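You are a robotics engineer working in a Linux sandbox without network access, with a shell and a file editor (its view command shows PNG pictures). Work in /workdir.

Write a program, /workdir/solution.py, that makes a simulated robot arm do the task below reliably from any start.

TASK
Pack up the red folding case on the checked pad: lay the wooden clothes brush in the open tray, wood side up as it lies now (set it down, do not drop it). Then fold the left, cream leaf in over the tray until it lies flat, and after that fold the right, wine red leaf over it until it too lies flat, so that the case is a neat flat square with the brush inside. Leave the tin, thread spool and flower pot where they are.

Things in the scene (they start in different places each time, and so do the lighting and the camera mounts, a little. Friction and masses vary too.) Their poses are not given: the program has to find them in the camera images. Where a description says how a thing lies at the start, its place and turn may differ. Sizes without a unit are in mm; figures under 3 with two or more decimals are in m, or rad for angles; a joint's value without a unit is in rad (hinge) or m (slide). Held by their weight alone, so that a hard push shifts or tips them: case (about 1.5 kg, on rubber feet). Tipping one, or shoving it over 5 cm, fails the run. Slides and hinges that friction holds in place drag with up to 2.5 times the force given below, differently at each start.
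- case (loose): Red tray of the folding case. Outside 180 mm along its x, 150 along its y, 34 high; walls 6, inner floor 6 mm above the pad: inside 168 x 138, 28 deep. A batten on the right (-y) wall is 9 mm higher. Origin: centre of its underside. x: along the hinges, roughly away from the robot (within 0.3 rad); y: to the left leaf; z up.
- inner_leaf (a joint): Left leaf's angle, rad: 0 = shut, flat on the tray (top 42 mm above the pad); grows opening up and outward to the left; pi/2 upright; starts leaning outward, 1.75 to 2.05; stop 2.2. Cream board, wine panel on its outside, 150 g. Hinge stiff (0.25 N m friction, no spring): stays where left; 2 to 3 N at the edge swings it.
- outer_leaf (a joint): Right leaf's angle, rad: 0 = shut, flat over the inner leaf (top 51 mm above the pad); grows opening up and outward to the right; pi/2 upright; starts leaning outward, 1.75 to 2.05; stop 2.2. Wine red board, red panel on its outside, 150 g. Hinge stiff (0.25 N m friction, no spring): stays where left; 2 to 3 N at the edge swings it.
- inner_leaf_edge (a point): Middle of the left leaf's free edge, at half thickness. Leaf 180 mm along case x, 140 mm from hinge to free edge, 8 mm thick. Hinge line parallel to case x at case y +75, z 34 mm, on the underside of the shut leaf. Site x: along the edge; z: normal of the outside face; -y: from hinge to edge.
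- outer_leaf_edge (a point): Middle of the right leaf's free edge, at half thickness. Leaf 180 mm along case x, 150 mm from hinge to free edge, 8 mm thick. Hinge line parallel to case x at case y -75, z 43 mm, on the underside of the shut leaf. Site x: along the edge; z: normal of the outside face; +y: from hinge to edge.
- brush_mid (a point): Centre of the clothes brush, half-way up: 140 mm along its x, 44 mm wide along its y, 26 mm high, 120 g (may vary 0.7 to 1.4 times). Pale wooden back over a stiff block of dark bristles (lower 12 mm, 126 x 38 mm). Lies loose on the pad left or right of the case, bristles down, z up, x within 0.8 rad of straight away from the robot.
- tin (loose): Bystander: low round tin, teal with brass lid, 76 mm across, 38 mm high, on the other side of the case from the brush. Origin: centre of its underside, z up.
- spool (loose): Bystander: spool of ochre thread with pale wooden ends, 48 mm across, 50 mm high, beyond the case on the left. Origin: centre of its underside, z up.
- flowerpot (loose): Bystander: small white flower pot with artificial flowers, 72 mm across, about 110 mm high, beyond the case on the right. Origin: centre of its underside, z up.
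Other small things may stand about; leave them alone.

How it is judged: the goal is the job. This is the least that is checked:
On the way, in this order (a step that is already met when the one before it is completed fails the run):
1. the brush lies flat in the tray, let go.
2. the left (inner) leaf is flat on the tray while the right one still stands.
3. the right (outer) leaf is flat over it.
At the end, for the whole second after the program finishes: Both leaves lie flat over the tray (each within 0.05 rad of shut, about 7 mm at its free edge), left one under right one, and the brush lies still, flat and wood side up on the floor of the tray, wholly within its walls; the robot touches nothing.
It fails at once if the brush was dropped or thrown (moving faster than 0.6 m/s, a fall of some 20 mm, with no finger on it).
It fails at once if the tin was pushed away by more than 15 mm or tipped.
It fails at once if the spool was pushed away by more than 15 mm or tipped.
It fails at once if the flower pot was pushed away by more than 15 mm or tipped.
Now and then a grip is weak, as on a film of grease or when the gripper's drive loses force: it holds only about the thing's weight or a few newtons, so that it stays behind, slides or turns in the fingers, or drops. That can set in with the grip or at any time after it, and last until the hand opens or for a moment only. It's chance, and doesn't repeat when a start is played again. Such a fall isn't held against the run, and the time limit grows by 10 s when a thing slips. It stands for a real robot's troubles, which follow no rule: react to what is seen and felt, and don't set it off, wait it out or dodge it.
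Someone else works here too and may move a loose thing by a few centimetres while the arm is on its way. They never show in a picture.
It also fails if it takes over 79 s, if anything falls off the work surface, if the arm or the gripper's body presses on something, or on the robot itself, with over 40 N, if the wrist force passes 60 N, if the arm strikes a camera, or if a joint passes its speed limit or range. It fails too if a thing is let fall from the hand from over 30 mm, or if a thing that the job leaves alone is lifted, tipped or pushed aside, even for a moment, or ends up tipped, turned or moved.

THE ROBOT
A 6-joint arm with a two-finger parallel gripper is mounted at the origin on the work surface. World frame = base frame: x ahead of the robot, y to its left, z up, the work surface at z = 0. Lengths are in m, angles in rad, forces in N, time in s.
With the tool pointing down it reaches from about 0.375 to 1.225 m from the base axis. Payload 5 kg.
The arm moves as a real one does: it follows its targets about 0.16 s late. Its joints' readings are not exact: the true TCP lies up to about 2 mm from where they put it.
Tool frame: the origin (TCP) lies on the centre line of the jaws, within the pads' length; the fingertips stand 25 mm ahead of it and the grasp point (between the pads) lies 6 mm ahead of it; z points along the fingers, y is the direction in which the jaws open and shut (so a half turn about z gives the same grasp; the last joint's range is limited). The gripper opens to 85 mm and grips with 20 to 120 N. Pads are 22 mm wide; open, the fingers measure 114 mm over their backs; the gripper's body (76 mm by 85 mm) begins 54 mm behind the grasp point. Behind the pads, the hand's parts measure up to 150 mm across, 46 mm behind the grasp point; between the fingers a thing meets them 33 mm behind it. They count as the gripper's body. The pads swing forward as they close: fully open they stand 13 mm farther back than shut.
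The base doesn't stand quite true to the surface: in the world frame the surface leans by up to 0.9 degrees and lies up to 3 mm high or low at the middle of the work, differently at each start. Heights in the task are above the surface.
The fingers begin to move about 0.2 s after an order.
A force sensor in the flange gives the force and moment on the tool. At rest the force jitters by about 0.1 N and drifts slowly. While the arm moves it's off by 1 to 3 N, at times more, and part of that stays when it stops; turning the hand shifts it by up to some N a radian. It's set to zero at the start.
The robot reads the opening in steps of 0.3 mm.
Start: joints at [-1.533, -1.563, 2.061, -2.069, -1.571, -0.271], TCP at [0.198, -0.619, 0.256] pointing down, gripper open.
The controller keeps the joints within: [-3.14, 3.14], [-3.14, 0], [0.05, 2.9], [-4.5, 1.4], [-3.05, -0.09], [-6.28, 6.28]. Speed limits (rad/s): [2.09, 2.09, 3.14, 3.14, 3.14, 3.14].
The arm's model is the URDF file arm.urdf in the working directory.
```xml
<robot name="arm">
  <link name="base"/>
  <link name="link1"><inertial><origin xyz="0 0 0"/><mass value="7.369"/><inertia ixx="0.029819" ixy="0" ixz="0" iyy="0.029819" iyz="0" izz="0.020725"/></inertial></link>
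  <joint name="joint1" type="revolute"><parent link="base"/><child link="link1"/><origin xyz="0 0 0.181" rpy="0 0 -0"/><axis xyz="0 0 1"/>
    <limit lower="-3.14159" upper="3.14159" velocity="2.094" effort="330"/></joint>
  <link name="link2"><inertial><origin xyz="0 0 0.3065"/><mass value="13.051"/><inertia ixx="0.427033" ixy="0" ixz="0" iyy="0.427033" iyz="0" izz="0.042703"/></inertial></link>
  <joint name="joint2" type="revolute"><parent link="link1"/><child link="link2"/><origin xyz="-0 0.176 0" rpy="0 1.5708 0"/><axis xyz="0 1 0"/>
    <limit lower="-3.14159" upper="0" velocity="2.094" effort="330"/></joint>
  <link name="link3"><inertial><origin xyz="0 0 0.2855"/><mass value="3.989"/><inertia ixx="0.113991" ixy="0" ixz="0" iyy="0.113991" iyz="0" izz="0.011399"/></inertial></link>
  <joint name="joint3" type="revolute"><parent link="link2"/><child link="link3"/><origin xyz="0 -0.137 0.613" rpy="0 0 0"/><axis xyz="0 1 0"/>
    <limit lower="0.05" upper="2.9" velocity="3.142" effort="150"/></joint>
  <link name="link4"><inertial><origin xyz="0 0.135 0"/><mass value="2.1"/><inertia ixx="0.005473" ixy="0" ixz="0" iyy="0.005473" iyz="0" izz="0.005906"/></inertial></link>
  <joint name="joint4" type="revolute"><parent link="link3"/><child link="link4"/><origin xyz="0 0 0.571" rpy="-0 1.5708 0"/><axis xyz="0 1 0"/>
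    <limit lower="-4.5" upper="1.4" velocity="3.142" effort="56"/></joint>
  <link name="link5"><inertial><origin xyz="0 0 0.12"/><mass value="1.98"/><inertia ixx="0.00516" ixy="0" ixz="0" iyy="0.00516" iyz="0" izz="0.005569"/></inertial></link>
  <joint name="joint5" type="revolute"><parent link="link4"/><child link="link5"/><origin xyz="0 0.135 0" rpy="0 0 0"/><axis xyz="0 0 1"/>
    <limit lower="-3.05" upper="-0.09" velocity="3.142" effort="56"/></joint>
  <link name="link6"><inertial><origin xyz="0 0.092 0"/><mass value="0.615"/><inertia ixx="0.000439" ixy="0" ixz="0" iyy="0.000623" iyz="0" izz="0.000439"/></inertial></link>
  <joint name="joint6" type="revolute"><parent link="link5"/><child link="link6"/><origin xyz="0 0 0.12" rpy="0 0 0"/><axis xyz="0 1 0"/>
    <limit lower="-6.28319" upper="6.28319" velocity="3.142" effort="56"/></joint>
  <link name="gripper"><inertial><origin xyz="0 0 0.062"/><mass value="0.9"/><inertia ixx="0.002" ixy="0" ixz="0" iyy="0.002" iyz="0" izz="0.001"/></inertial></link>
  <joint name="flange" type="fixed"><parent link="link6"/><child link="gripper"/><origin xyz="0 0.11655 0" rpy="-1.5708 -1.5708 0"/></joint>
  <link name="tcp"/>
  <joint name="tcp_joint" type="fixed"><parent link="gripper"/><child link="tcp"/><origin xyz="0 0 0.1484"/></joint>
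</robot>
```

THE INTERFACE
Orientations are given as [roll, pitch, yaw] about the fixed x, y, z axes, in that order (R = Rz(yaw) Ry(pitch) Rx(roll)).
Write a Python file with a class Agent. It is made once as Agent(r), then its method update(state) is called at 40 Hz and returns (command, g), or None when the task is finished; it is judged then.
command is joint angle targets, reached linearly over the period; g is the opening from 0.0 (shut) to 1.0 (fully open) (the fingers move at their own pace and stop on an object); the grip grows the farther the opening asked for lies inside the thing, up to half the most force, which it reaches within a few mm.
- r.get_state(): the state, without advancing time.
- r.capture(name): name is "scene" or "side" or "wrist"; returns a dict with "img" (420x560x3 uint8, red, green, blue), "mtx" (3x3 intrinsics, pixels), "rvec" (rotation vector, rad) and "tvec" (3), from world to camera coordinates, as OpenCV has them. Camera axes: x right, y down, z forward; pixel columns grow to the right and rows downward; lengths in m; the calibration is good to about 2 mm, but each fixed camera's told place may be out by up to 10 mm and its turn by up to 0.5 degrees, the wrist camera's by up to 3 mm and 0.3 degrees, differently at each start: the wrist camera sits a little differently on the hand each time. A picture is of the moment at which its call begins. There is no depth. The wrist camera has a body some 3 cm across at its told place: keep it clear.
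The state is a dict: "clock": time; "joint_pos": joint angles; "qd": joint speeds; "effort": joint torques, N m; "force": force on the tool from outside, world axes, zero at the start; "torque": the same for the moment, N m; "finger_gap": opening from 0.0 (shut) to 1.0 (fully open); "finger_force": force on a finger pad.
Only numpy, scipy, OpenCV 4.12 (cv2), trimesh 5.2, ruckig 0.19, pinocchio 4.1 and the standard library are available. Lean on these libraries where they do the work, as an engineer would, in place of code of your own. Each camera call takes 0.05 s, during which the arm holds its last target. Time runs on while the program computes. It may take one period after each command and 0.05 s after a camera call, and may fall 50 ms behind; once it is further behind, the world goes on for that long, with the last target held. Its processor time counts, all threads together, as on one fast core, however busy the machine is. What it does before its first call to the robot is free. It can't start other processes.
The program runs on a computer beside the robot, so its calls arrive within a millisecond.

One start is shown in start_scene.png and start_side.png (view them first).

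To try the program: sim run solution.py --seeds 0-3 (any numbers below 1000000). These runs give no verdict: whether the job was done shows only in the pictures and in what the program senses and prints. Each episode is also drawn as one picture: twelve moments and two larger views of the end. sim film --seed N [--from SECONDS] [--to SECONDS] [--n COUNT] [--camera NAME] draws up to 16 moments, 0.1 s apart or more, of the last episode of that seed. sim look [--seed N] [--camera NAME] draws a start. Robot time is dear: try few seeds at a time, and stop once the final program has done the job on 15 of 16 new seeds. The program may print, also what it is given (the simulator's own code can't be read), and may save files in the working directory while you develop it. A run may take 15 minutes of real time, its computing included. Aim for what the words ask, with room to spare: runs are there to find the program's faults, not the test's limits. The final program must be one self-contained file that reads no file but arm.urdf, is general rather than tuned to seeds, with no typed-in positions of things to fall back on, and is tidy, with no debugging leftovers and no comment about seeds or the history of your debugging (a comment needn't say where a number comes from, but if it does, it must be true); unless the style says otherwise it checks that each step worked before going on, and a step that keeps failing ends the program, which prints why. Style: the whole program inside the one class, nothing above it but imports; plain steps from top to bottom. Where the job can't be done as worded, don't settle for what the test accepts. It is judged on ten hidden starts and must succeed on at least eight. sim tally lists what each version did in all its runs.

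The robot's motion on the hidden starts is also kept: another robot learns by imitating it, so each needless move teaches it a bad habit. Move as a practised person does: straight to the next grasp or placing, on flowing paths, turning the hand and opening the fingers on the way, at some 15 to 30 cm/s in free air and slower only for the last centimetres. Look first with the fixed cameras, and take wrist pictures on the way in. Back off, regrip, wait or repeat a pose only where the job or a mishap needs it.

View /workdir/start_scene.png

View /workdir/start_side.png

```bash
cd /workdir; ls -la; sim --help; sim run --help; sim look --help; sim film --help; nproc; python -V
```

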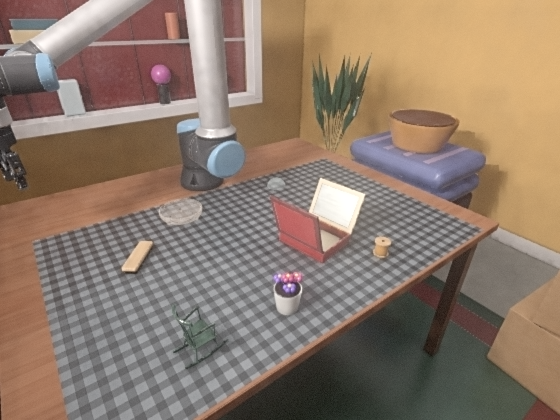

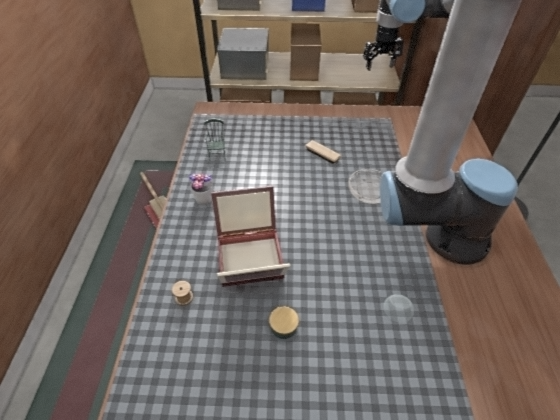

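```text
total 676
drwxr-xr-x  3 agent agent   4096 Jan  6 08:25 .
drwxr-xr-x 23 root  root    4096 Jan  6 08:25 ..
-rw-r--r--  1 agent agent   2861 Jan  1  1970 arm.urdf
drwxr-xr-x  2 agent agent   4096 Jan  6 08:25 pics
-rw-r--r--  1 agent agent 352390 Jan  1  1970 start_scene.png
-rw-r--r--  1 agent agent 319361 Jan  1  1970 start_side.png
usage: sim [-h] {run,look,film,tally} ...

positional arguments:
  {run,look,film,tally}

options:
  -h, --help            show this help message and exit
usage: sim run [-h] [--seeds SEEDS] [--film] program

positional arguments:
  program

options:
  -h, --help     show this help message and exit
  --seeds SEEDS
  --film
usage: sim look [-h] [--seed SEED] [--camera CAMERA]

options:
  -h, --help       show this help message and exit
  --seed SEED
  --camera CAMERA
usage: sim film [-h] [--seed SEED] [--from START] [--to STOP] [--n N]
                [--camera CAMERA]

options:
  -h, --help       show this help message and exit
  --seed SEED
  --from START
  --to STOP
  --n N
  --camera CAMERA
4
Python 3.13.15
```

```bash
cd /workdir; ls pics; sim look --seed 1; sim look --seed 2 --camera side; sim look --seed 2 --camera wrist; ls pics; sim tally; python -c "import matplotlib" ; python -c "import mujoco"; pip list 2>/dev/null
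```

```text
picture: /workdir/pics/look_1.png
picture: /workdir/pics/look_2.png
picture: /workdir/pics/look_3.png
look_1.png
look_2.png
look_3.png
no runs yet
Traceback (most recent call last):
  File "<string>", line 1, in <module>
    import matplotlib
ModuleNotFoundError: No module named 'matplotlib'
```

View /workdir/pics/look_1.png

View /workdir/pics/look_2.png

View /workdir/pics/look_3.png

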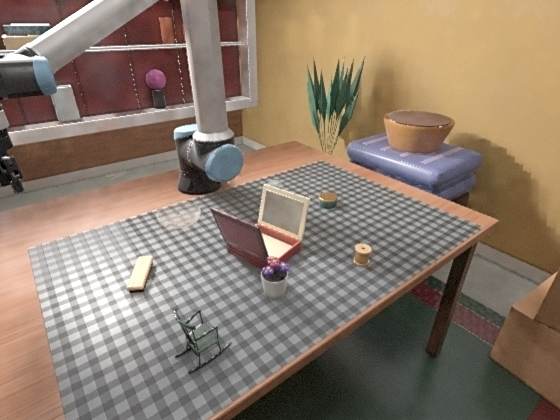

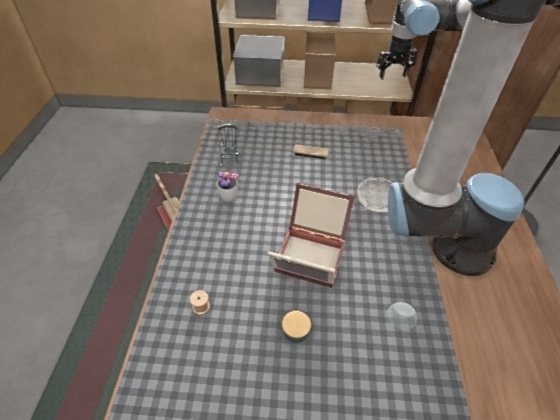

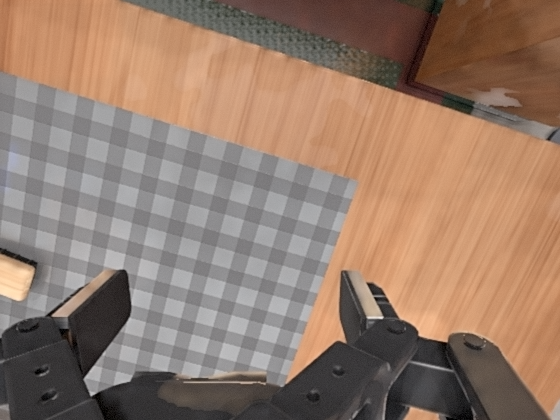

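```bash
cd /workdir; mkdir -p data; cat > grab.py <<'E'
import numpy as np, pickle, os, time
class Agent:
    def __init__(s, r):
        s.r=r
    def update(s, st):
        d={n:s.r.capture(n) for n in ("scene","side","wrist")}
        d['state']=st
        k=len([f for f in os.listdir('/workdir/data') if f.startswith('s')])
        pickle.dump(d,open('/workdir/data/s%02d.pkl'%k,'wb'))
        print(k, st['clock'], st['joint_pos'])
        return None
E
time sim run grab.py --seeds 0-1; ls data pics
```

```text
seed 0: ran (1.45 s)
  peaks (forces smoothed over 0.04 s; joint_speed as a share of its limit): {'wrist_N': 0.04, 'joint_speed': 0.0}
  printed:
    1 0.0 [-1.53302246 -1.56331241  2.06124298 -2.06879153 -1.5707987  -0.27105846]
seed 1: ran (1.45 s)
  peaks (forces smoothed over 0.04 s; joint_speed as a share of its limit): {'wrist_N': 0.03, 'joint_speed': 0.0}
  printed:
    0 0.0 [-1.53299517 -1.56328737  2.06120493 -2.06881865 -1.57079098 -0.27098631]
2 run
data:
s00.pkl
s01.pkl

pics:
look_1.png
look_2.png
look_3.png

real	0m4.666s
user	0m0.036s
sys	0m0.004s
```

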